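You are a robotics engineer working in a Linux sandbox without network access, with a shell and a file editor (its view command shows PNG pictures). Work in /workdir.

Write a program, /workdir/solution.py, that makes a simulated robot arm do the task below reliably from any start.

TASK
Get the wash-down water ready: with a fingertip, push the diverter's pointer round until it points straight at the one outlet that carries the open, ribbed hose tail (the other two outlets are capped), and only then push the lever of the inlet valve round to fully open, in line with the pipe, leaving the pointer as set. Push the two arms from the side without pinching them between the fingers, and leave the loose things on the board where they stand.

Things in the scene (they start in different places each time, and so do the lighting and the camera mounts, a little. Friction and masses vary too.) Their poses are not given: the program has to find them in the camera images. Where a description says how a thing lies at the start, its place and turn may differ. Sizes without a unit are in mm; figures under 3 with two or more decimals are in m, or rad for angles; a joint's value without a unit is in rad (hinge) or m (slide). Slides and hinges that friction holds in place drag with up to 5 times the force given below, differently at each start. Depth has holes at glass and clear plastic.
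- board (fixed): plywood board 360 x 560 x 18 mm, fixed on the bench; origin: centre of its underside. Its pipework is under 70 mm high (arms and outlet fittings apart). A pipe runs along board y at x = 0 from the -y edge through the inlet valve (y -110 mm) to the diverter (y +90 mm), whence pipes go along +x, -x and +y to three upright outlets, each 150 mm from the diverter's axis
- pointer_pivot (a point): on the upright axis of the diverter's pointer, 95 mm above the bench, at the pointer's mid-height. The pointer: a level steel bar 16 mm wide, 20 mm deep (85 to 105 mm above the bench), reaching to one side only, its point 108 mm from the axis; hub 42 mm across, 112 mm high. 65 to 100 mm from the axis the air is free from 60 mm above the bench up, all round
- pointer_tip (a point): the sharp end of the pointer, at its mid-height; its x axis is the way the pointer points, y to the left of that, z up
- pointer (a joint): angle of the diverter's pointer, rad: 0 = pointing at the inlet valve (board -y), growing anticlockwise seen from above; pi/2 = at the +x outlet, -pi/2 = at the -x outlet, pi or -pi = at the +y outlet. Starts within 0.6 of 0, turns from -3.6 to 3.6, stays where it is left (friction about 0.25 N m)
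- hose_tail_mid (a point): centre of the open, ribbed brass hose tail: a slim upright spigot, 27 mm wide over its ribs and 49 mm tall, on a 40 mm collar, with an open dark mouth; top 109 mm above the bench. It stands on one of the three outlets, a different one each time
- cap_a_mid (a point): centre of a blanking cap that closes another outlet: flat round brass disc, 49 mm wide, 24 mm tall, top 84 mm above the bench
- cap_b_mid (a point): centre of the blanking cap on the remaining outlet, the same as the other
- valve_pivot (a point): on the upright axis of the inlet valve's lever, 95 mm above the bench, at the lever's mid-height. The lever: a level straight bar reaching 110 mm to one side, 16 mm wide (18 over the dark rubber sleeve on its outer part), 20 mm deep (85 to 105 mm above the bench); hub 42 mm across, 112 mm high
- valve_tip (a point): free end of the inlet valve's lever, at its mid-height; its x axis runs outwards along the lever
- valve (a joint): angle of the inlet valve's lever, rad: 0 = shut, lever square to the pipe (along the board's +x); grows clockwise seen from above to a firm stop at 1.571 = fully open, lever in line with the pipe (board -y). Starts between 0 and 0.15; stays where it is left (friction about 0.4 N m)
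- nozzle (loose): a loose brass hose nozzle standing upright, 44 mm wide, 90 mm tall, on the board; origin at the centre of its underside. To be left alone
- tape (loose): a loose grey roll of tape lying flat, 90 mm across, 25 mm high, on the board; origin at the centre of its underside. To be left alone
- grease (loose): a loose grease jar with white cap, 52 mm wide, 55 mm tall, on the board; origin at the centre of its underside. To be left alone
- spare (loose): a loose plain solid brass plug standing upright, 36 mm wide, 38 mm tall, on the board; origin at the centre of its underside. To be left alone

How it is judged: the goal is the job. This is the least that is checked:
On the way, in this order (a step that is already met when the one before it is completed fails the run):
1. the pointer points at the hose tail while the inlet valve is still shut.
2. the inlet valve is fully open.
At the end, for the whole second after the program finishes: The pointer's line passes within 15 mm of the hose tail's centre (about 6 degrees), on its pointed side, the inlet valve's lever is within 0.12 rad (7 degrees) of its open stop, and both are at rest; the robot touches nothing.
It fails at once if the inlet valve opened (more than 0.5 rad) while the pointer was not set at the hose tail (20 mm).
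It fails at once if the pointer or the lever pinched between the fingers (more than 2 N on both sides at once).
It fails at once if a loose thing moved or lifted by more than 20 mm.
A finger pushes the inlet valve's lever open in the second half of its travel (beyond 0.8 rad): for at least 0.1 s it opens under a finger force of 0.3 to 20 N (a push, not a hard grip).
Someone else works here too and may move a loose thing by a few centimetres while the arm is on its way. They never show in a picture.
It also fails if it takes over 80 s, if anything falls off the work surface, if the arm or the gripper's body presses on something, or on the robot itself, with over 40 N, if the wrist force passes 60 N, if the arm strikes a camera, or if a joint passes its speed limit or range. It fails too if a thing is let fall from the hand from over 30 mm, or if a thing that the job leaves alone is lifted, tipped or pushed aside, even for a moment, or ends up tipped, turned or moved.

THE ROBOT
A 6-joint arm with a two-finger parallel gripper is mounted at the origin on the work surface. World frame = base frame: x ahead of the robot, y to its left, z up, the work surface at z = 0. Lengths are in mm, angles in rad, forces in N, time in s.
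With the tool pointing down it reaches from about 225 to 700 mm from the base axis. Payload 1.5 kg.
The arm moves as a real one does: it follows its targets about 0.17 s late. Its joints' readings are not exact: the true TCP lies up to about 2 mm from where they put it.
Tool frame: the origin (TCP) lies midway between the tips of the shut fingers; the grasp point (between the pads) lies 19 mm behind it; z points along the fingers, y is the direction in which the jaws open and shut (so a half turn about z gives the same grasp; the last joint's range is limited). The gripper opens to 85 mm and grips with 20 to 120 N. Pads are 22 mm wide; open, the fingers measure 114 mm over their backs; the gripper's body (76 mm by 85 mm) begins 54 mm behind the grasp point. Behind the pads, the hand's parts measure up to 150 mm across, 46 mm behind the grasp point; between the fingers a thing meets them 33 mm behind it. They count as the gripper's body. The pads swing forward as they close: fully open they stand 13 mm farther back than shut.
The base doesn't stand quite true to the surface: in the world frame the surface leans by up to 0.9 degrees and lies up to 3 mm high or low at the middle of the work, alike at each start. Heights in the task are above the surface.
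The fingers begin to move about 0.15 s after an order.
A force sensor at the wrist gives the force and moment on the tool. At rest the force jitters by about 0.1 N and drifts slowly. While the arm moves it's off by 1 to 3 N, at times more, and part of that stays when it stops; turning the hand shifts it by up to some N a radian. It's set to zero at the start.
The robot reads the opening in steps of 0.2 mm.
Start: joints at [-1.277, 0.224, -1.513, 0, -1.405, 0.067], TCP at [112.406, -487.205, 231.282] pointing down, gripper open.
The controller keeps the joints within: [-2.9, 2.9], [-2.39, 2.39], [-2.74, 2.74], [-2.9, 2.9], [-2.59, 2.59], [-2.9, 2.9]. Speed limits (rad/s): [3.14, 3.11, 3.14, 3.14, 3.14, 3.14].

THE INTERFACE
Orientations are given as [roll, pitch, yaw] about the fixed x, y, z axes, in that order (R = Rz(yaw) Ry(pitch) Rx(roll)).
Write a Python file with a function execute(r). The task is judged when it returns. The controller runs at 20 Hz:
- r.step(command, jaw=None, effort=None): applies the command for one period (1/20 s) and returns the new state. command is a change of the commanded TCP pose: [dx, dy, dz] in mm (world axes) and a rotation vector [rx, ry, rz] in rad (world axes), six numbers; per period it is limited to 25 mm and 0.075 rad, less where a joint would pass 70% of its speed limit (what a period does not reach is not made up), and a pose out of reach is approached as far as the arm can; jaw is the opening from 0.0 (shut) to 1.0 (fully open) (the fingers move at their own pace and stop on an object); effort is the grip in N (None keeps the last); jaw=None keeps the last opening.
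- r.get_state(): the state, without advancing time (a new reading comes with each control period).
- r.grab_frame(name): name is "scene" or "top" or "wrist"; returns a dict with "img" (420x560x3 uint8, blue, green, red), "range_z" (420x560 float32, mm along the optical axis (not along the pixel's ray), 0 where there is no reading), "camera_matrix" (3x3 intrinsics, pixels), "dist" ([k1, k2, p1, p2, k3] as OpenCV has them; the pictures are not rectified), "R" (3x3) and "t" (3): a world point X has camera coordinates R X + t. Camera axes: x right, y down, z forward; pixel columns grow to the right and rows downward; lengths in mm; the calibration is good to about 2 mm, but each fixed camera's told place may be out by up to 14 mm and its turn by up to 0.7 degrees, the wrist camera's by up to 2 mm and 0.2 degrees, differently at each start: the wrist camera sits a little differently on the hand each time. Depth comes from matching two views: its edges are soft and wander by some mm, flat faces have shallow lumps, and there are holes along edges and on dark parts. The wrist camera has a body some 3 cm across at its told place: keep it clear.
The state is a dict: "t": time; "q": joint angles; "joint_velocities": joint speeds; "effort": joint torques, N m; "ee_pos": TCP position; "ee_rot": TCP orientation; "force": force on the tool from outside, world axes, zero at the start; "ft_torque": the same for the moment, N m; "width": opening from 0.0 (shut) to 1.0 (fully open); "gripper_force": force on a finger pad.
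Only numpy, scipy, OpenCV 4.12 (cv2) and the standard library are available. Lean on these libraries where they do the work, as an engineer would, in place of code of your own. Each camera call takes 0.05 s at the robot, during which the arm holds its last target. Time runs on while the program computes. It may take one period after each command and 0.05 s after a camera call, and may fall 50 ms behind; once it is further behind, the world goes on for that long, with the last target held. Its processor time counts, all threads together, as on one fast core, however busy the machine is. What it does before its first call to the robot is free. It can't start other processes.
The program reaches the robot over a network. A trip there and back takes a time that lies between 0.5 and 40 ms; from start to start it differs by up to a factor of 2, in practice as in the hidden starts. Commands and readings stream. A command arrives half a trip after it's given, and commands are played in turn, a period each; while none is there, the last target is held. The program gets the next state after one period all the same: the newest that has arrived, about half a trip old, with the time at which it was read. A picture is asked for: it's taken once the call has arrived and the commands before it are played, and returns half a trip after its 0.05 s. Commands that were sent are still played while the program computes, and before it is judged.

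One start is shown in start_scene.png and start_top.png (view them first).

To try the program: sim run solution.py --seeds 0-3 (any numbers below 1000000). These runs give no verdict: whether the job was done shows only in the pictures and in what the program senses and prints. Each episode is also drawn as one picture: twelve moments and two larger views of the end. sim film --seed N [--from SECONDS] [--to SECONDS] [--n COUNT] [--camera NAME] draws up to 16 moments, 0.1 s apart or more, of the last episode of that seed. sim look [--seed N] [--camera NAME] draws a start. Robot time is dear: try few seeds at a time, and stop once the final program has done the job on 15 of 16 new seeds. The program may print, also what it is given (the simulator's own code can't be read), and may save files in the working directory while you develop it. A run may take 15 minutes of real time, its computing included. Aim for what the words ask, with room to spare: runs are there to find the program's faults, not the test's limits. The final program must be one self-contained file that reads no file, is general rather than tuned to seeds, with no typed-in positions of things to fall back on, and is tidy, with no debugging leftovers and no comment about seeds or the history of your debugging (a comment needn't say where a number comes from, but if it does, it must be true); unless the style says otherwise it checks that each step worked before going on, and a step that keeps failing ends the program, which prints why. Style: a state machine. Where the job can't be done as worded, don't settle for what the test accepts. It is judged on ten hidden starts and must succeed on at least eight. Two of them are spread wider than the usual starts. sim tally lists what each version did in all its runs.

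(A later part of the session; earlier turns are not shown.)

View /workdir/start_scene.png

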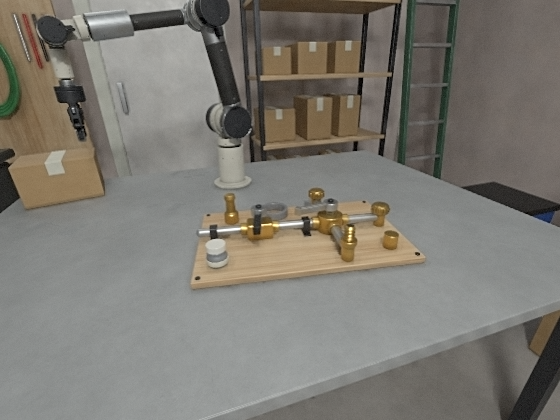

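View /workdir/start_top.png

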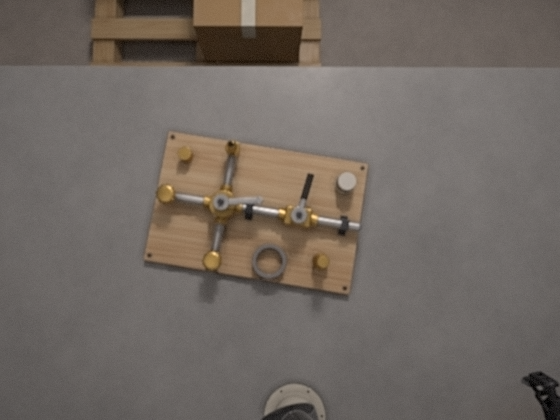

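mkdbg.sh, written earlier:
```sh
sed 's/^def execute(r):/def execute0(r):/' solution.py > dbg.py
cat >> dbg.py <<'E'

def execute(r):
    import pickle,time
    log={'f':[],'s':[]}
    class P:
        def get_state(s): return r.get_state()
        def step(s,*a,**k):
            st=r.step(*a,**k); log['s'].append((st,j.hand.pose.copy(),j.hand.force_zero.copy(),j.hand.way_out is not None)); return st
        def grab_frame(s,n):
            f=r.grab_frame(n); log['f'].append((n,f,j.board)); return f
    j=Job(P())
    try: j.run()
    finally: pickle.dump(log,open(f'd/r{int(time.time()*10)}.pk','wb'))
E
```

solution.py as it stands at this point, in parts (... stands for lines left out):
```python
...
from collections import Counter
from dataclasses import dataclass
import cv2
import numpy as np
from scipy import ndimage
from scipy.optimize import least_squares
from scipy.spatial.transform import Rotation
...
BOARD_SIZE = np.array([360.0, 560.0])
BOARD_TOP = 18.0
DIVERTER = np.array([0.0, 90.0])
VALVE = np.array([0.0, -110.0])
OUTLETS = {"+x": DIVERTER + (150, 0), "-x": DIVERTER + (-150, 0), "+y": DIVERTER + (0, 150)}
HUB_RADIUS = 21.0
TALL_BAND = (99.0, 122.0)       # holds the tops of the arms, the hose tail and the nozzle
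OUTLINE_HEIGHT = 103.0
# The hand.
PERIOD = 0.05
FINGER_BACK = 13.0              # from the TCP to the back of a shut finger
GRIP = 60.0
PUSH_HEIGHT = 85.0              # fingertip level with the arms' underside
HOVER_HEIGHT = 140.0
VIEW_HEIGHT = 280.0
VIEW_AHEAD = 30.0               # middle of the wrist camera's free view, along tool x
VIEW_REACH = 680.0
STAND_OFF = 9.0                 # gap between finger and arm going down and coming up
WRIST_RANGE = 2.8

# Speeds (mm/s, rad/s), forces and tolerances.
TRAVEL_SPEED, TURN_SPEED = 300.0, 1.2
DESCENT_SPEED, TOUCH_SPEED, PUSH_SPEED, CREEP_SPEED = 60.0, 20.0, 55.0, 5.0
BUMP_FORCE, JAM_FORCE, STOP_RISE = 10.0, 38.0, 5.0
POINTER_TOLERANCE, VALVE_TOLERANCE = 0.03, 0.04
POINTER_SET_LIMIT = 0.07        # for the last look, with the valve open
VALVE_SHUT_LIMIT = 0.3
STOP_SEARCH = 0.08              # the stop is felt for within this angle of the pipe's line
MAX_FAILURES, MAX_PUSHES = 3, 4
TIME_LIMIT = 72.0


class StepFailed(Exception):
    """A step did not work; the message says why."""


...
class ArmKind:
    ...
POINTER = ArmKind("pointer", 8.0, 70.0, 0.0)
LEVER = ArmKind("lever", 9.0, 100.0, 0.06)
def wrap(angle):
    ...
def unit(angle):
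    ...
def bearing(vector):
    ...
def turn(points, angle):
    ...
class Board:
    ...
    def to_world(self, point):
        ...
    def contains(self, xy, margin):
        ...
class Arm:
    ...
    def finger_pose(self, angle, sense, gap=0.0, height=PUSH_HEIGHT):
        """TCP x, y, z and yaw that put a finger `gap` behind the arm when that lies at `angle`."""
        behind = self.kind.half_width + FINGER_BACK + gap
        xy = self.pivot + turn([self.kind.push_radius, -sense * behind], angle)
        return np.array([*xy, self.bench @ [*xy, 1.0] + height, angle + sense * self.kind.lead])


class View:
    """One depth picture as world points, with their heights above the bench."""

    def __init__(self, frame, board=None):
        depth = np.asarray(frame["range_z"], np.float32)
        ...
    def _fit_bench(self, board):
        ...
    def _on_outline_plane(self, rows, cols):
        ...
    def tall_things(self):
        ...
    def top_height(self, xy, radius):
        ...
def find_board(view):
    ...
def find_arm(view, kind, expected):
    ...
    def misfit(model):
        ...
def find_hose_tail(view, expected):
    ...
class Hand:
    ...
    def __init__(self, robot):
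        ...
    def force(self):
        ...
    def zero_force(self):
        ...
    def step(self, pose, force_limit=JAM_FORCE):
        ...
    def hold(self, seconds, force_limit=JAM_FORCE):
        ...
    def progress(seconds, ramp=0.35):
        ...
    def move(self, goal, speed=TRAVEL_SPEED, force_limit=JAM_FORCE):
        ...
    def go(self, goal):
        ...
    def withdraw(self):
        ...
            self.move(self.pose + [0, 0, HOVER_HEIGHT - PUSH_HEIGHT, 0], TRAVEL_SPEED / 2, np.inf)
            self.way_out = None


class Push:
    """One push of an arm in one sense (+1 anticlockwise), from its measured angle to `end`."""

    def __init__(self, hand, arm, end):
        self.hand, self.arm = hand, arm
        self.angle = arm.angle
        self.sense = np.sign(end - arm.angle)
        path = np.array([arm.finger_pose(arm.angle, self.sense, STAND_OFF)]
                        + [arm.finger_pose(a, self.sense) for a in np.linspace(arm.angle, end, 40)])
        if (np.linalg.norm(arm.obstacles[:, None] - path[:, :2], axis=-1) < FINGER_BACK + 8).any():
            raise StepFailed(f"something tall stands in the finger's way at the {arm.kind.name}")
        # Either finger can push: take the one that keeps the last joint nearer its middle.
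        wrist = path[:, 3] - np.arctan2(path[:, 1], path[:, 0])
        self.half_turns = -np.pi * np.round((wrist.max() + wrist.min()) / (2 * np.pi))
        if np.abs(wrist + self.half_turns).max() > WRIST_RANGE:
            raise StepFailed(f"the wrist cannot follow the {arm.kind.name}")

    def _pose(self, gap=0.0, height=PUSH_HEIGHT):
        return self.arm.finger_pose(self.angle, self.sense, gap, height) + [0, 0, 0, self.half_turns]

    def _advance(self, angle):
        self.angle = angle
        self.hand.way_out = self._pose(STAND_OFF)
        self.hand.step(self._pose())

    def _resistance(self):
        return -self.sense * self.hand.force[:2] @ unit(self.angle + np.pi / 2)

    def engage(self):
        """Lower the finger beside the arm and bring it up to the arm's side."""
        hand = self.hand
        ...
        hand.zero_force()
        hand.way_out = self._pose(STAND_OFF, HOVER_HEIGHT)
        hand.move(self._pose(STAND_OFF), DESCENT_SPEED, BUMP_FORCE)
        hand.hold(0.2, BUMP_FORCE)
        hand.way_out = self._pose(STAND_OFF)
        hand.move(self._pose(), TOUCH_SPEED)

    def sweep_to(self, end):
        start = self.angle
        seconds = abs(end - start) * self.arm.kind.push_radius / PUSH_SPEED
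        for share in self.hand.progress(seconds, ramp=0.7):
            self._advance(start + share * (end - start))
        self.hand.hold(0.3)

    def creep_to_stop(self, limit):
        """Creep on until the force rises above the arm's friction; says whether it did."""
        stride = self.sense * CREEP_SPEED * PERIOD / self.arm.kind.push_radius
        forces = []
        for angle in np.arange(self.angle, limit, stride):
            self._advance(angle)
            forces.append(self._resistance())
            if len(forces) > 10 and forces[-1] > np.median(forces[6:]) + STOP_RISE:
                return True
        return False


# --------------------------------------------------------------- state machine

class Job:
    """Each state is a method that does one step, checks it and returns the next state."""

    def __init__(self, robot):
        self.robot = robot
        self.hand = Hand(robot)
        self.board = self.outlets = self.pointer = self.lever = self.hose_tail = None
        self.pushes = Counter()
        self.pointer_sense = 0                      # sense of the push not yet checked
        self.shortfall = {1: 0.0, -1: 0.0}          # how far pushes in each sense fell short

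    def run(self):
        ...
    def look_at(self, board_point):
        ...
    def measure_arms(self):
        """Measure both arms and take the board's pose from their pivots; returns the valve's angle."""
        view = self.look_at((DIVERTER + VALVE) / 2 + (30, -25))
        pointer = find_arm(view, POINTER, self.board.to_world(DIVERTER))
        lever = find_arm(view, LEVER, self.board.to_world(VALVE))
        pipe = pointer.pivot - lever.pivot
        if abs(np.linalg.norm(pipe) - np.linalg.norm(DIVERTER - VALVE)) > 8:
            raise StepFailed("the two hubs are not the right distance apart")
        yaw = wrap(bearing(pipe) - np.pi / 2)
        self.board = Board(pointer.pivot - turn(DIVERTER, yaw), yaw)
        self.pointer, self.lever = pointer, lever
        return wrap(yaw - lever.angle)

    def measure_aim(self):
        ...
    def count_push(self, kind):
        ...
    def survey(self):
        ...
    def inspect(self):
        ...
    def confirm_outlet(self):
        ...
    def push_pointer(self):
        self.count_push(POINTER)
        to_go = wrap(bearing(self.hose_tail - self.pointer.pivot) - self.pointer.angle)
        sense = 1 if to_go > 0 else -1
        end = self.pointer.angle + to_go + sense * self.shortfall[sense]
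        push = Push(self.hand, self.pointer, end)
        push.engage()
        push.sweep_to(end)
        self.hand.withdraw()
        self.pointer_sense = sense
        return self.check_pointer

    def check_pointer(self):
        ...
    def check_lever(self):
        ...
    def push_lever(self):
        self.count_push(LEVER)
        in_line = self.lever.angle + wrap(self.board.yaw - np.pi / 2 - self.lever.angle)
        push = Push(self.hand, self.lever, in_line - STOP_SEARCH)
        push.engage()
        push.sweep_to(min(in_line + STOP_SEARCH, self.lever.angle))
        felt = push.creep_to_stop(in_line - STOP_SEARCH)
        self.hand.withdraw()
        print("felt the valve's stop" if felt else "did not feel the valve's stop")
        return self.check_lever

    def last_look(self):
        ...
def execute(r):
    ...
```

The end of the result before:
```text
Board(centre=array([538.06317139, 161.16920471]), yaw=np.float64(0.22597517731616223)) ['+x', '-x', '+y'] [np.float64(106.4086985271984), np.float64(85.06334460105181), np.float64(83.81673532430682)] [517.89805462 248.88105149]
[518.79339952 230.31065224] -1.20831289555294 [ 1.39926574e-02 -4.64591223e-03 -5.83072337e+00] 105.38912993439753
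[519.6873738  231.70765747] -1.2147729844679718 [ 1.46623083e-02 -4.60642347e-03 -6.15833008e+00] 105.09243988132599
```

```bash
cd /workdir; sim run dbg.py --seeds 1-2
cat > an.py <<'E'
import pickle,glob,sys,cv2,numpy as np
from solution import *
import __main__
class U(pickle.Unpickler):
    def find_class(s,m,n): return Board if n=='Board' else super().find_class(m,n)
fs=sorted(glob.glob('d/r*'))[-int(sys.argv[1]):]
rows=[]
for f in fs:
    L=U(open(f,'rb')).load()
    im=np.full((300,1600,3),255,np.uint8)
    for n in range(0,35,5):cv2.line(im,(0,270-n*8),(1600,270-n*8),(220,220,220));cv2.putText(im,str(n),(0,270-n*8),0,.4,(0,0,0))
    for s in range(0,50,5):cv2.putText(im,str(s),(s*35,295),0,.4,(0,0,0))
    for st,p,z,w in L['s']:
        F=st['force']-z
        for v,c in((np.hypot(*F[:2]),(0,0,255) if w else (150,150,150)),(F[2],(255,0,0))):cv2.circle(im,(int(st['t']*35),int(270-v*8)),1,c,-1)
    rows.append(im)
cv2.imwrite('m.png',np.vstack(rows))
E
sed -i 's/n,f,j.board))/n,f,j.board and (j.board.centre,j.board.yaw)))/' mkdbg.sh; ls -la d; python3 an.py 2
```

```text
seed 1: ran (53.01 s, 0.05 s of it while the program computed)
  peaks (forces smoothed over 0.04 s; joint_speed as a share of its limit): {'wrist_N': 17.44, 'joint_speed': 0.34}
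  printed:
    hose tail on the +x outlet
    pointer +7.3 deg from the hose tail
    pointer -2.0 deg from the hose tail
    pointer -2.1 deg from the hose tail
    pointer +0.1 deg from the hose tail
    lever +82.1 deg from fully open
    felt the valve's stop
    lever +0.4 deg from fully open
    pointer still -0.3 deg from the hose tail
    DONE: the pointer is at the hose tail and the inlet valve is open
seed 2: ran (60.68 s, 0.05 s of it while the program computed)
  peaks (forces smoothed over 0.04 s; joint_speed as a share of its limit): {'wrist_N': 23.72, 'joint_speed': 0.38}
  printed:
    hose tail on the +y outlet
    pointer +5.0 deg from the hose tail
    pointer -2.3 deg from the hose tail
    pointer -2.2 deg from the hose tail
    pointer -0.1 deg from the hose tail
    lever +84.4 deg from fully open
    felt the valve's stop
    lever +0.2 deg from fully open
    pointer still -0.1 deg from the hose tail
    DONE: the pointer is at the hose tail and the inlet valve is open
seed 1 drawn, picture: /workdir/pics/film_3_1.png
seed 2 drawn, picture: /workdir/pics/film_3_2.png
2 run
total 46432
drwxr-xr-x 2 agent agent     4096 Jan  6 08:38 .
drwxr-xr-x 4 agent agent     4096 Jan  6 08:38 ..
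-rw-r--r-- 1 agent agent 13177114 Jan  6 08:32 p17992243343.pk
-rw-r--r-- 1 agent agent 17127589 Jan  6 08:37 r17992246760.pk
-rw-r--r-- 1 agent agent 17227390 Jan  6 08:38 r17992246807.pk
```

View /workdir/m.png

View /workdir/pics/film_3_1.png

```bash
cd /workdir; sim film --seed 1 --from 9 --to 13.5 --n 6 --camera wrist
```

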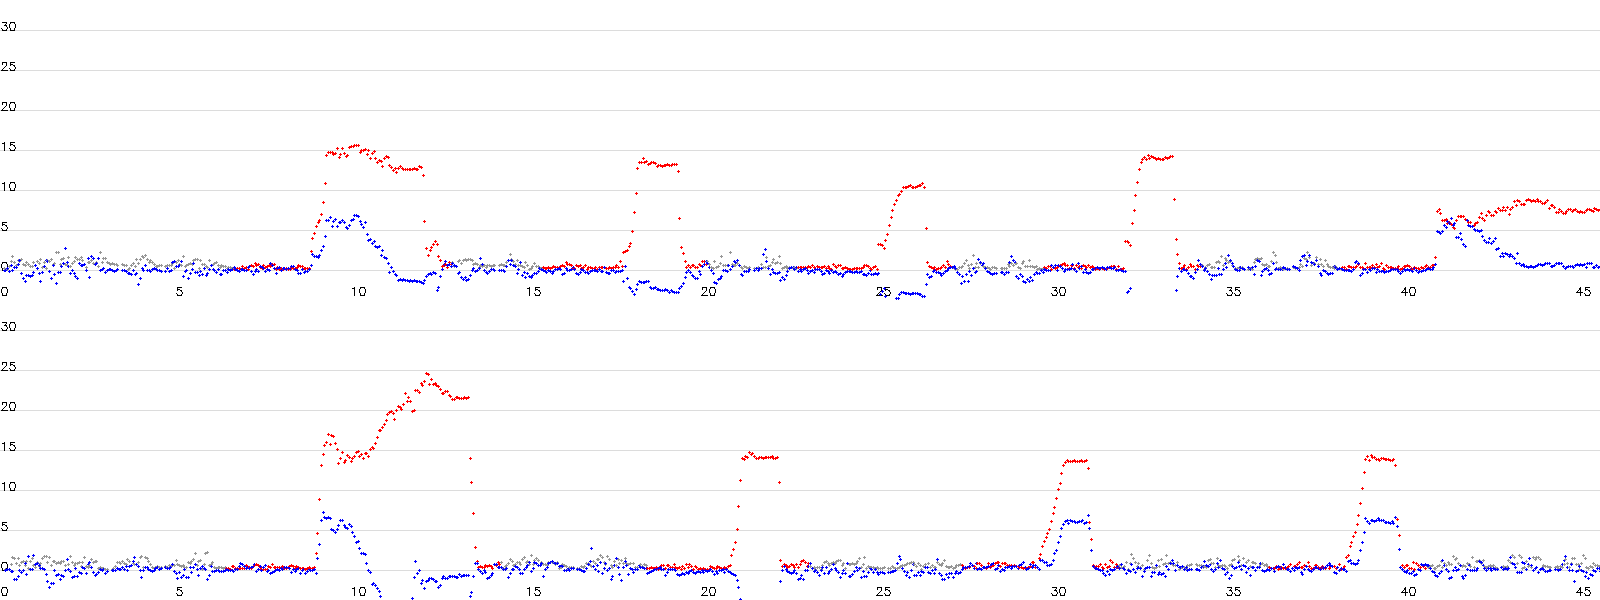

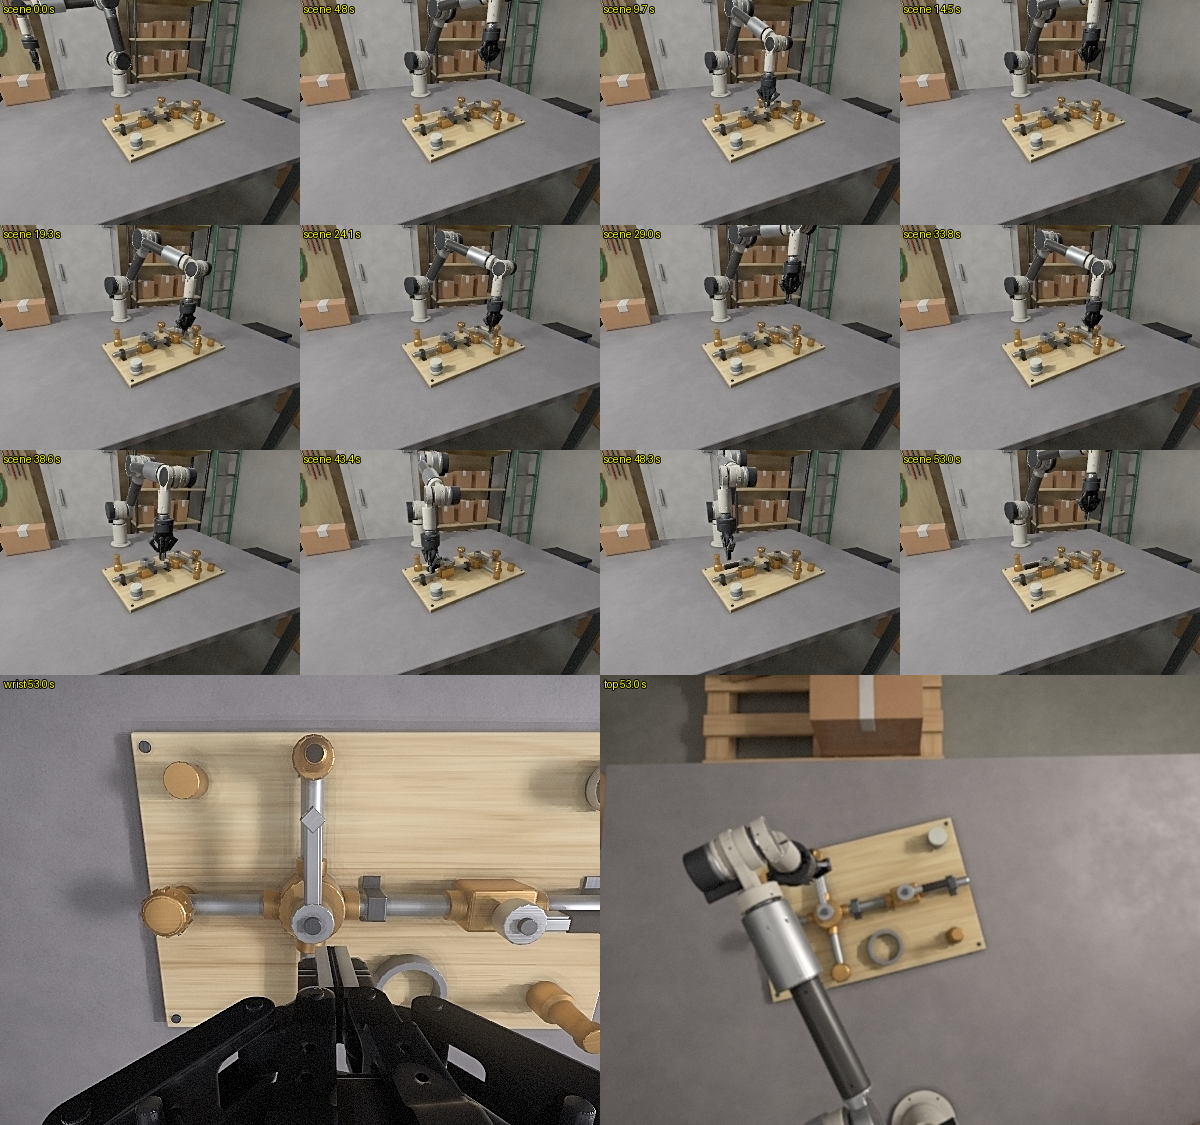

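```text
picture: /workdir/pics/part_0_1.png
```

View /workdir/pics/part_0_1.png

```bash
cd /workdir; cat > an2.py <<'E'
import pickle,glob,sys,numpy as np
from solution import *
np.set_printoptions(precision=1,suppress=True,linewidth=200)
class U(pickle.Unpickler):
    def find_class(s,m,n): return Board if n=='Board' else super().find_class(m,n)
L=U(open(sorted(glob.glob('d/r*'))[-int(sys.argv[1])],'rb')).load()
for st,p,z,w in L['s'][::int(sys.argv[4])]:
    if float(sys.argv[2])<st['t']<float(sys.argv[3]):
        R=Rotation.from_euler('xyz',st['ee_rot']).as_matrix()
        print(round(st['t'],2),p[:3],'err',(st['ee_pos']-p[:3])@R,'F',(st['force']-z)@R,'w %.1f g %.1f'%(st['width']*85,st['gripper_force']))
E
python3 an2.py 2 8 13 4; echo; python3 an2.py 2 17 20 4; echo;python3 an2.py 2 40 49 4;echo; python3 an2.py 1 8 14 4
```

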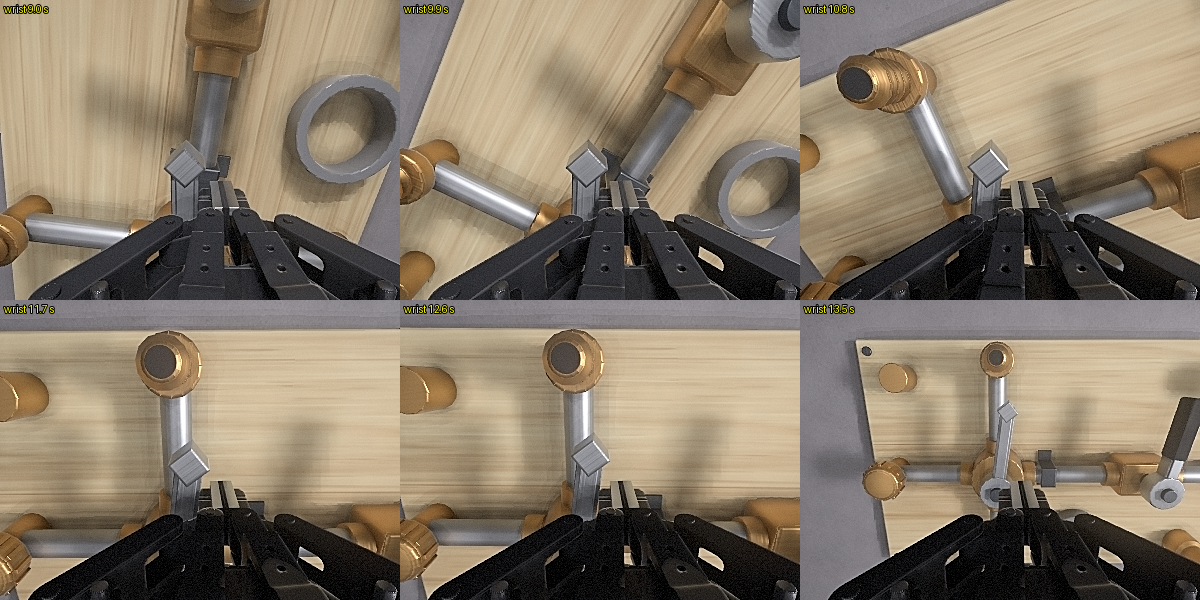

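```text
8.09 [519.  153.9  85.7] err [ 0.2  0.1 -0.8] F [ 0.1  0.  -0.2] w 0.0 g 0.0
8.29 [519.5 154.1  85.7] err [ 0.2  0.5 -0.8] F [-0.1 -0.  -0.2] w 0.0 g 0.0
8.49 [522.3 155.3  85.7] err [0.2 4.2 1.3] F [-0.1 -0.3  0.1] w 0.0 g 0.0
8.69 [525.6 156.6  85.8] err [0.4 2.8 0.9] F [0.  0.2 0.3] w 0.0 g 0.0
8.89 [527.3 157.3  85.8] err [0.5 1.4 0. ] F [ 0.   2.3 -0.6] w -0.0 g 1.0
9.09 [527.6 157.3  85.8] err [0.4 1.7 0. ] F [-0.4  6.  -1.5] w -0.0 g 2.9
9.29 [531.2 157.7  85.8] err [-0.5  5.1  0.1] F [ 2.1 10.6 -4.1] w -0.0 g 5.3
9.49 [539.9 159.5  85.9] err [-1.5 10.1  0.3] F [ 1.3 14.7 -5.3] w -0.0 g 7.2
9.69 [550.4 163.3  86.1] err [-1.7 11.6  0.3] F [ 1.4 14.1 -5.8] w -0.0 g 7.4
9.89 [560.3 168.7  86.2] err [-1.6 12.   0.4] F [-1.6 14.2 -5.2] w -0.0 g 7.2
10.09 [569.3 175.5  86.3] err [-1.3 13.6  0.6] F [-10.1  11.8  -6.2] w -0.0 g 6.6
10.29 [577.1 183.6  86.4] err [-1.3 14.2  0.6] F [-8.  12.4 -5.9] w -0.0 g 6.7
10.49 [583.6 192.9  86.4] err [-1.3 14.8  0.5] F [-6.9 12.6 -4.3] w -0.0 g 6.8
10.69 [588.6 203.   86.4] err [-1.4 15.5  0.5] F [-6.6 13.4 -3.5] w -0.0 g 6.8
10.89 [591.9 213.6  86.4] err [-1.4 16.3  0.4] F [-5.3 12.5 -1.6] w -0.0 g 6.8
11.09 [593.4 222.4  86.4] err [-1.1 15.3  0.4] F [-4.2 13.4 -0.7] w -0.0 g 6.8
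11.29 [593.7 226.   86.4] err [-0.3 12.   0.3] F [-2.2 12.4  0.6] w -0.0 g 6.6
11.49 [593.7 226.3  86.4] err [0.3 9.9 0.3] F [-1.7 12.5  1.4] w -0.0 g 6.4
11.69 [593.7 226.3  86.4] err [0.4 9.7 0.3] F [-1.7 12.4  1.5] w -0.0 g 6.4
11.89 [594.  225.   86.4] err [0.3 8.4 0.3] F [-1.4 12.5  1.5] w -0.0 g 6.4
12.09 [595.5 218.8  86.5] err [0.3 2.  0.3] F [-0.3 11.8  1.8] w -0.0 g 6.1
12.29 [595.8 217.5  86.7] err [0.3 1.2 0.5] F [-0.3  2.4  0.5] w -0.0 g 1.4
12.49 [595.8 217.5 100.5] err [ 0.1  1.  13.7] F [1.1 3.  2.5] w -0.0 g 1.6
12.69 [595.8 217.5 127.5] err [-0.5  0.  19.4] F [-0.3 -0.5 -0.7] w 0.0 g 0.0
12.89 [595.8 217.5 141.2] err [ 0.6 -0.2  7.1] F [ 0.6 -0.3 -0.5] w 0.0 g 0.0

17.18 [594.2 210.   86.6] err [ 0.1  1.4 -0.7] F [-0.  -0.3  0.2] w 0.0 g 0.0
17.38 [593.9 213.4  86.6] err [-0.1  4.8  0.1] F [-0.1 -0.   0.4] w 0.0 g 0.0
17.57 [593.5 216.8  86.5] err [-1.2  5.4  1.7] F [-0.3 -0.2  0.3] w 0.0 g 0.0
17.77 [593.4 217.9  86.5] err [0.  1.6 0.4] F [-0.2 -0.4  0.1] w 0.0 g 0.0
17.98 [593.5 218.6  86.5] err [0.  1.7 0.1] F [-0.1  2.9  2.2] w -0.0 g 1.6
18.18 [594.1 223.3  86.5] err [-1.   6.2  0.1] F [-0.6  9.5  2.5] w -0.0 g 4.8
18.38 [594.5 230.7  86.5] err [-1.8 10.4  0.1] F [-2.1 13.8  1.6] w -0.0 g 6.8
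18.57 [594.4 234.2  86.5] err [-1.1  7.8  0. ] F [-2.5 13.   2.3] w -0.0 g 6.7
18.77 [594.4 234.5  86.5] err [-0.5  5.8  0. ] F [-2.1 12.7  2.5] w -0.0 g 6.5
18.98 [594.4 234.5  86.5] err [-0.5  5.5  0. ] F [-2.  12.9  2.7] w -0.0 g 6.5
19.18 [594.9 233.3  86.5] err [-0.5  4.2  0. ] F [-1.9 12.9  2.6] w -0.0 g 6.5
19.38 [597.  227.2  86.5] err [-0.4 -2.2  0. ] F [-0.6 12.2  2.9] w -0.0 g 6.1
19.57 [597.4 226.   86.8] err [-0.4 -3.   0.3] F [0.5 1.  0.9] w -0.0 g 0.5
19.77 [597.4 226.  100.5] err [-0.2 -1.6 12.7] F [0.3 0.5 0.7] w 0.0 g 0.0
19.98 [597.4 226.  127.5] err [-0.4 -0.2 19.9] F [-0.6 -0.4  0.2] w 0.0 g 0.0

40.12 [663.8  75.3  88.1] err [-0.  -1.4 -0.6] F [-0.3 -0.3 -0. ] w 0.0 g 0.0
40.32 [664.1  71.7  88.1] err [-0.1 -2.  -0.5] F [ 0.1 -0.2 -0.1] w 0.0 g 0.0
40.52 [664.3  69.2  88.1] err [-0.1 -1.2 -0.4] F [ 0.1 -0.2  0.3] w 0.0 g 0.0
40.72 [664.4  68.9  88.1] err [-0.1  0.1 -0.4] F [ 0.4 -0.2  0. ] w 0.0 g 0.0
40.92 [665.1  66.7  88.2] err [-0.6 -1.6 -0.3] F [ 0.4 -0.5 -0.1] w 0.0 g 0.0
41.12 [667.   59.4  88.2] err [-2.4 -6.2  0.4] F [ 3.6 -6.6 -4.7] w -0.0 g 3.0
41.32 [668.7  48.7  88.3] err [-2.9 -8.6  0.9] F [-1.1 -6.2 -5.4] w -0.0 g 3.0
41.52 [669.3  37.7  88.4] err [-2.8 -8.9  1. ] F [-0.3 -5.4 -5.6] w -0.0 g 3.0
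41.72 [668.8  26.6  88.4] err [-2.5 -8.9  1.1] F [-3.4 -5.8 -4.5] w -0.0 g 2.9
41.92 [667.   15.7  88.5] err [-2.1 -9.8  1.6] F [-1.5 -6.  -6.2] w -0.0 g 3.0
42.12 [664.    5.   88.5] err [-2.  -9.5  2.7] F [ 0.6 -5.5 -5.1] w -0.0 g 3.1
42.32 [660.   -5.3  88.5] err [-1.8 -9.5  2.7] F [ 2.2 -6.7 -4.9] w -0.0 g 3.1
42.52 [654.8 -15.1  88.4] err [-1.6 -9.5  2.7] F [ 2.8 -6.8 -3.4] w -0.0 g 3.1
42.72 [648.6 -24.3  88.4] err [-1.4 -9.5  2.7] F [ 3.1 -6.7 -3.9] w -0.0 g 3.1
42.92 [641.5 -32.8  88.3] err [-1.2 -9.5  2.7] F [ 3.6 -6.6 -2. ] w -0.0 g 3.1
43.12 [633.4 -40.4  88.3] err [-1.  -9.5  2.7] F [ 3.5 -6.  -1.7] w -0.0 g 3.2
43.32 [625.2 -46.7  88.2] err [-0.7 -8.9  2.7] F [ 4.9 -6.5 -0.9] w -0.0 g 3.2
43.52 [620.  -50.1  88.1] err [ 0.1 -5.8  2.7] F [ 5.3 -6.2 -0.6] w -0.0 g 3.1
43.72 [618.8 -50.8  88.1] err [ 1.  -2.5  2.7] F [ 5.9 -6.4 -0.5] w -0.0 g 3.0
43.92 [618.8 -50.8  88.1] err [ 1.2 -1.6  2.7] F [ 5.9 -6.5 -0.5] w -0.0 g 2.9
44.12 [618.8 -50.8  88.1] err [ 1.3 -1.5  2.7] F [ 5.6 -6.2 -0.7] w -0.0 g 2.9
44.32 [617.9 -51.3  88.1] err [ 0.8 -2.1  2.8] F [ 5.1 -6.3 -0.5] w -0.0 g 2.9
44.52 [617.  -51.8  88.1] err [ 0.6 -2.2  2.8] F [ 3.9 -6.1 -0.8] w -0.0 g 2.9
44.72 [616.1 -52.3  88.1] err [ 0.6 -2.1  2.8] F [ 3.9 -5.9 -0.2] w -0.0 g 2.9
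44.92 [615.2 -52.8  88.1] err [ 0.6 -2.1  2.8] F [ 4.1 -6.1 -0.4] w -0.0 g 2.9
45.12 [614.3 -53.3  88.1] err [ 0.6 -2.1  2.8] F [ 3.9 -6.  -0.5] w -0.0 g 2.9
45.32 [613.4 -53.8  88.1] err [ 0.7 -2.1  2.8] F [ 4.1 -6.2 -0.4] w -0.0 g 2.9
45.52 [612.5 -54.2  88. ] err [ 0.7 -2.1  2.8] F [ 4.2 -6.  -0.3] w -0.0 g 2.9
45.72 [611.6 -54.7  88. ] err [ 0.7 -2.1  2.8] F [ 4.5 -6.1 -0.4] w -0.0 g 2.9
45.92 [610.6 -55.1  88. ] err [ 0.7 -2.1  2.8] F [ 4.2 -6.  -0.6] w -0.0 g 2.9
46.12 [609.7 -55.6  88. ] err [ 0.7 -2.1  2.8] F [ 4.3 -6.3 -0.2] w -0.0 g 2.9
46.32 [608.8 -56.   88. ] err [ 0.7 -2.1  2.8] F [ 4.3 -5.9 -0.2] w -0.0 g 2.9
46.52 [607.8 -56.4  88. ] err [ 0.7 -2.1  2.8] F [ 4.4 -6.  -0.6] w -0.0 g 2.9
46.72 [606.9 -56.8  88. ] err [ 0.7 -2.8  2.7] F [ 4.1 -8.7  1. ] w -0.0 g 4.2
46.92 [605.9 -57.2  88. ] err [ 0.5 -3.7  2.6] F [  3.5 -12.1   2.2] w -0.0 g 5.7
47.12 [608.6 -56.7  88. ] err [ 0.8 -1.   2.6] F [  3.5 -13.2   3.3] w -0.0 g 6.3
47.32 [614.4 -55.7  88.1] err [1.1 4.3 2.3] F [-0.1 -0.4  0.2] w -0.0 g 0.2
47.52 [614.8 -55.6  89.4] err [1.7 1.2 2.1] F [ 0.4 -0.2 -0.1] w 0.0 g 0.0
47.72 [614.8 -55.6 108.7] err [ 1.7  1.8 17.6] F [ 0.2 -0.1  1. ] w 0.0 g 0.0
47.92 [614.8 -55.6 134.8] err [ 0.8  0.5 19.2] F [0.1 0.3 0.2] w 0.0 g 0.0
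48.12 [614.8 -55.6 143.1] err [ 0.4 -0.6  4. ] F [ 0.9  0.1 -0.7] w 0.0 g 0.0
48.32 [612.1 -48.8 148.7] err [ 6.3 -1.5  4.9] F [0.8 0.1 0.4] w 0.0 g 0.0
48.52 [603.6 -27.3 166.7] err [17.1 -4.7  9.3] F [ 0.5 -0.2 -0.6] w 0.0 g 0.0
48.72 [594.7  -4.6 185.6] err [18.7 -1.   9.8] F [0.9 0.7 0.5] w 0.0 g 0.0
48.92 [585.7  18.1 204.5] err [18.3  3.3  9.7] F [ 0.4 -0.4 -0.3] w 0.0 g 0.0

8.13 [551.6  35.8  84.8] err [ 0.3  1.  -0.7] F [-0.2  0.1 -0.4] w 0.0 g 0.0
8.33 [554.9  36.6  84.9] err [0.2 5.  2.1] F [-0.2  0.6  0.3] w 0.0 g 0.0
8.53 [558.3  37.4  84.9] err [0.9 2.1 0.5] F [-0.3 -0.2 -0.2] w 0.0 g 0.0
8.73 [559.3  37.6  84.9] err [ 1.2  0.7 -0.1] F [ 0.  -0.1  0.4] w 0.0 g 0.0
8.93 [560.   37.6  85. ] err [ 1.   0.8 -0.4] F [-0.1  0.1  0.1] w 0.0 g 0.0
9.13 [565.1  37.5  85. ] err [-0.1  5.3 -0.3] F [ 2.6  8.5 -3.1] w -0.0 g 4.1
9.33 [575.1  38.4  85.2] err [-1.1 10.8 -0.1] F [ 5.9 14.8 -6.3] w -0.0 g 7.3
9.53 [586.2  41.1  85.3] err [-1.  11.7 -0.1] F [ 6.8 15.2 -4.8] w -0.0 g 7.4
9.73 [596.8  45.4  85.4] err [-0.5 12.9 -0.1] F [-4.6 13.2 -6. ] w -0.0 g 6.7
9.93 [606.6  51.4  85.5] err [-0.4 13.7 -0.1] F [-2.8 14.  -5. ] w -0.0 g 6.8
10.13 [615.3  58.9  85.6] err [-0.1 14.2 -0.2] F [-0.8 14.3 -4.1] w -0.0 g 6.9
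10.33 [622.8  67.6  85.6] err [ 0.2 14.7 -0.2] F [ 1.6 14.3 -1.9] w -0.0 g 7.0
10.53 [628.8  77.4  85.6] err [ 0.4 15.7 -0.3] F [ 2.6 14.   0.2] w -0.0 g 7.0
10.73 [633.2  87.9  85.6] err [ 0.7 16.5 -0.5] F [ 5.  15.   2.1] w -0.0 g 7.1
10.93 [635.8  99.1  85.6] err [ 1.  17.2 -0.6] F [ 7.8 16.   4.2] w -0.0 g 7.3
11.13 [636.7 110.5  85.5] err [ 1.3 17.7 -0.7] F [10.9 16.3  7.4] w -0.0 g 7.4
11.33 [635.9 122.   85.4] err [ 1.  17.8 -1.1] F [10.5 16.9  7.6] w -0.0 g 7.5
11.53 [633.2 133.1  85.3] err [ 0.5 17.8 -1.5] F [11.4 17.1  6.5] w -0.0 g 7.7
11.73 [628.8 143.7  85.2] err [ 0.3 17.8 -1.7] F [12.8 16.7  4.4] w -0.0 g 7.8
11.93 [622.8 153.5  85. ] err [ 0.5 18.1 -1.7] F [13.6 17.8  0.8] w -0.0 g 7.9
12.13 [615.4 162.2  84.8] err [ 0.3 17.9 -1.8] F [15.1 18.1  2.7] w -0.0 g 8.0
12.33 [606.9 169.5  84.7] err [ 0.5 16.9 -1.8] F [15.3 18.2  1.5] w -0.0 g 8.1
12.53 [600.3 173.8  84.5] err [ 1.3 13.7 -1.8] F [15.  17.3  2.6] w -0.0 g 7.9
12.73 [598.2 175.   84.5] err [ 2.3  9.4 -1.8] F [14.9 16.6  1.5] w -0.0 g 7.6
12.93 [598.1 175.   84.5] err [ 2.8  7.7 -1.8] F [14.5 15.5  1.1] w -0.0 g 7.4
13.13 [598.1 175.   84.5] err [ 2.8  7.6 -1.8] F [14.7 15.6  0.9] w -0.0 g 7.4
13.33 [600.8 174.5  84.5] err [ 2.8  4.9 -1.8] F [14.7 15.6  1. ] w -0.0 g 7.4
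13.53 [606.5 173.3  84.6] err [ 2.8 -0.7 -1.8] F [4.2 5.7 0.9] w -0.0 g 3.0
13.73 [607.  173.2  86. ] err [ 0.9 -1.   0.9] F [ 0.3 -0.4  0.2] w 0.0 g 0.0
13.93 [607.  173.2 105.3] err [-0.7 -1.2 17.3] F [ 0.4 -0.1  1. ] w 0.0 g 0.0
```

```bash
cd /workdir; python3 - <<'E'
s=open('solution.py').read()
def rep(a,b):
    global s
    assert s.count(a)==1,a
    s=s.replace(a,b)
rep("VIEW_AHEAD = 30.0 ","VIEW_AHEAD = 45.0 ")
rep("+ (30, -25))","+ (20, -25))")
rep("TIME_LIMIT = 72.0","TIME_LIMIT = 68.0               # no step starts later than this")
rep("POINTER_TOLERANCE, VALVE","""MAX_PRESS = 25.0                # how far the target may run ahead of the yielding robot arm
GIVE_RATE, MAX_GIVE = 0.02, 3.0  # giving way to rubbing forces: mm per N and period, mm in all
POINTER_TOLERANCE, VALVE""")
rep('''        return np.array([*xy, self.bench @ [*xy, 1.0] + height, angle + sense * self.kind.lead])
''','''        return np.array([*xy, self.bench @ [*xy, 1.0] + height, angle + sense * self.kind.lead])

    def pushed_angle(self, xy, sense):
        """The angle at which the arm lies when a finger touches it with the TCP at `xy`."""
        offset = xy - self.pivot
        behind = self.kind.half_width + FINGER_BACK
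        return bearing(offset) + sense * np.arcsin(behind / np.linalg.norm(offset))
''')
rep('''        self.sense = np.sign(end - arm.angle)
''','''        self.sense = sense
        self.press = 0.0            # target ahead of the finger's path, as the robot yields under load
        self.give = np.zeros(2)     # target off the path, along the arm and upwards
''')
rep("def __init__(self, hand, arm, end):","def __init__(self, hand, arm, sense, end):")
rep("Push(self.hand, self.pointer, end)","Push(self.hand, self.pointer, sense, end)")
rep("Push(self.hand, self.lever, in_line","Push(self.hand, self.lever, -1, in_line")
a=s.index("    def _advance(");b=s.index("    def _resistance")
s=s[:a]+'''    def _step(self):
        """One period of pushing, giving way to the forces that do not turn the arm."""
        if self.press > MAX_PRESS:
            raise StepFailed(f"the {self.arm.kind.name} does not move")
        force, along = self.hand.force, unit(self.angle)
        rubbing = np.array([force[:2] @ along, force[2]])
        self.give = np.clip(self.give + GIVE_RATE * rubbing, -MAX_GIVE, MAX_GIVE)
        self.hand.way_out = self._pose(STAND_OFF)
        self.hand.step(self._pose(-self.press) + [*(self.give[0] * along), self.give[1], 0.0])

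    def _short_of(self, angle):
        """How far, in mm, the joint readings put the finger short of having the arm at `angle`."""
        reached = self.arm.pushed_angle(np.asarray(self.hand.state["ee_pos"])[:2], self.sense)
        return self.sense * wrap(angle - reached) * self.arm.kind.push_radius

'''+s[b:]
a=s.index("    def sweep_to(");b=s.index("# --------------------------------------------------------------- state")
s=s[:a]+'''    def sweep_to(self, end):
        """Follow the arc, then press on until the finger has really arrived."""
        start = self.angle
        seconds = abs(end - start) * self.arm.kind.push_radius / PUSH_SPEED
        for share in self.hand.progress(seconds, ramp=0.7):
            self.angle = start + share * (end - start)
            self._step()
        self.hand.hold(0.25)
        while (short := self._short_of(end)) > 0.4:
            self.press += np.clip(0.12 * short, 0.12, 0.6)
            self._step()

    def creep_to_stop(self, limit):
        """Creep on until the force rises above the arm's friction; says whether it did."""
        forces = []
        while self._short_of(limit) > 0:
            self.angle += self.sense * CREEP_SPEED * PERIOD / self.arm.kind.push_radius
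            self._step()
            forces.append(self._resistance())
            if len(forces) > 10 and forces[-1] > np.median(forces[6:]) + STOP_RISE:
                return True
            if self.sense * (self.angle - limit) > STOP_SEARCH:
                break
        return False


'''+s[b:]
open('solution.py','w').write(s)
E
sh mkdbg.sh; rm d/r*; sim run dbg.py --seeds 1-4; python3 an.py 4
```

View /workdir/m.png

```text
seed 1: ran (32.85 s)
  peaks (forces smoothed over 0.04 s; joint_speed as a share of its limit): {'wrist_N': 16.54, 'joint_speed': 0.34}
  printed:
    hose tail on the +x outlet
    pointer -1.1 deg from the hose tail
    lever +82.5 deg from fully open
    felt the valve's stop
    lever +0.5 deg from fully open
    pointer still -1.1 deg from the hose tail
    DONE: the pointer is at the hose tail and the inlet valve is open
seed 2: ran (35.28 s, 0.06 s of it while the program computed)
  peaks (forces smoothed over 0.04 s; joint_speed as a share of its limit): {'wrist_N': 22.37, 'joint_speed': 0.38}
  printed:
    hose tail on the +y outlet
    pointer -1.3 deg from the hose tail
    lever +84.6 deg from fully open
    felt the valve's stop
    lever +0.2 deg from fully open
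    pointer still -1.5 deg from the hose tail
    DONE: the pointer is at the hose tail and the inlet valve is open
seed 3: ran (33.84 s)
  peaks (forces smoothed over 0.04 s; joint_speed as a share of its limit): {'wrist_N': 12.44, 'joint_speed': 0.38}
  printed:
    hose tail on the -x outlet
    pointer -0.7 deg from the hose tail
    lever +88.5 deg from fully open
    felt the valve's stop
    lever +0.1 deg from fully open
    pointer still -1.0 deg from the hose tail
    DONE: the pointer is at the hose tail and the inlet valve is open
seed 4: ran (33.42 s, 0.05 s of it while the program computed)
  peaks (forces smoothed over 0.04 s; joint_speed as a share of its limit): {'wrist_N': 17.28, 'joint_speed': 0.34}
  printed:
    hose tail on the +x outlet
    pointer +0.3 deg from the hose tail
    lever +88.2 deg from fully open
    felt the valve's stop
    lever -0.3 deg from fully open
    pointer still +0.2 deg from the hose tail
    DONE: the pointer is at the hose tail and the inlet valve is open
seed 1 drawn, picture: /workdir/pics/film_7_1.png
seed 2 drawn, picture: /workdir/pics/film_7_2.png
seed 3 drawn, picture: /workdir/pics/film_7_3.png
seed 4 drawn, picture: /workdir/pics/film_7_4.png
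4 run
```

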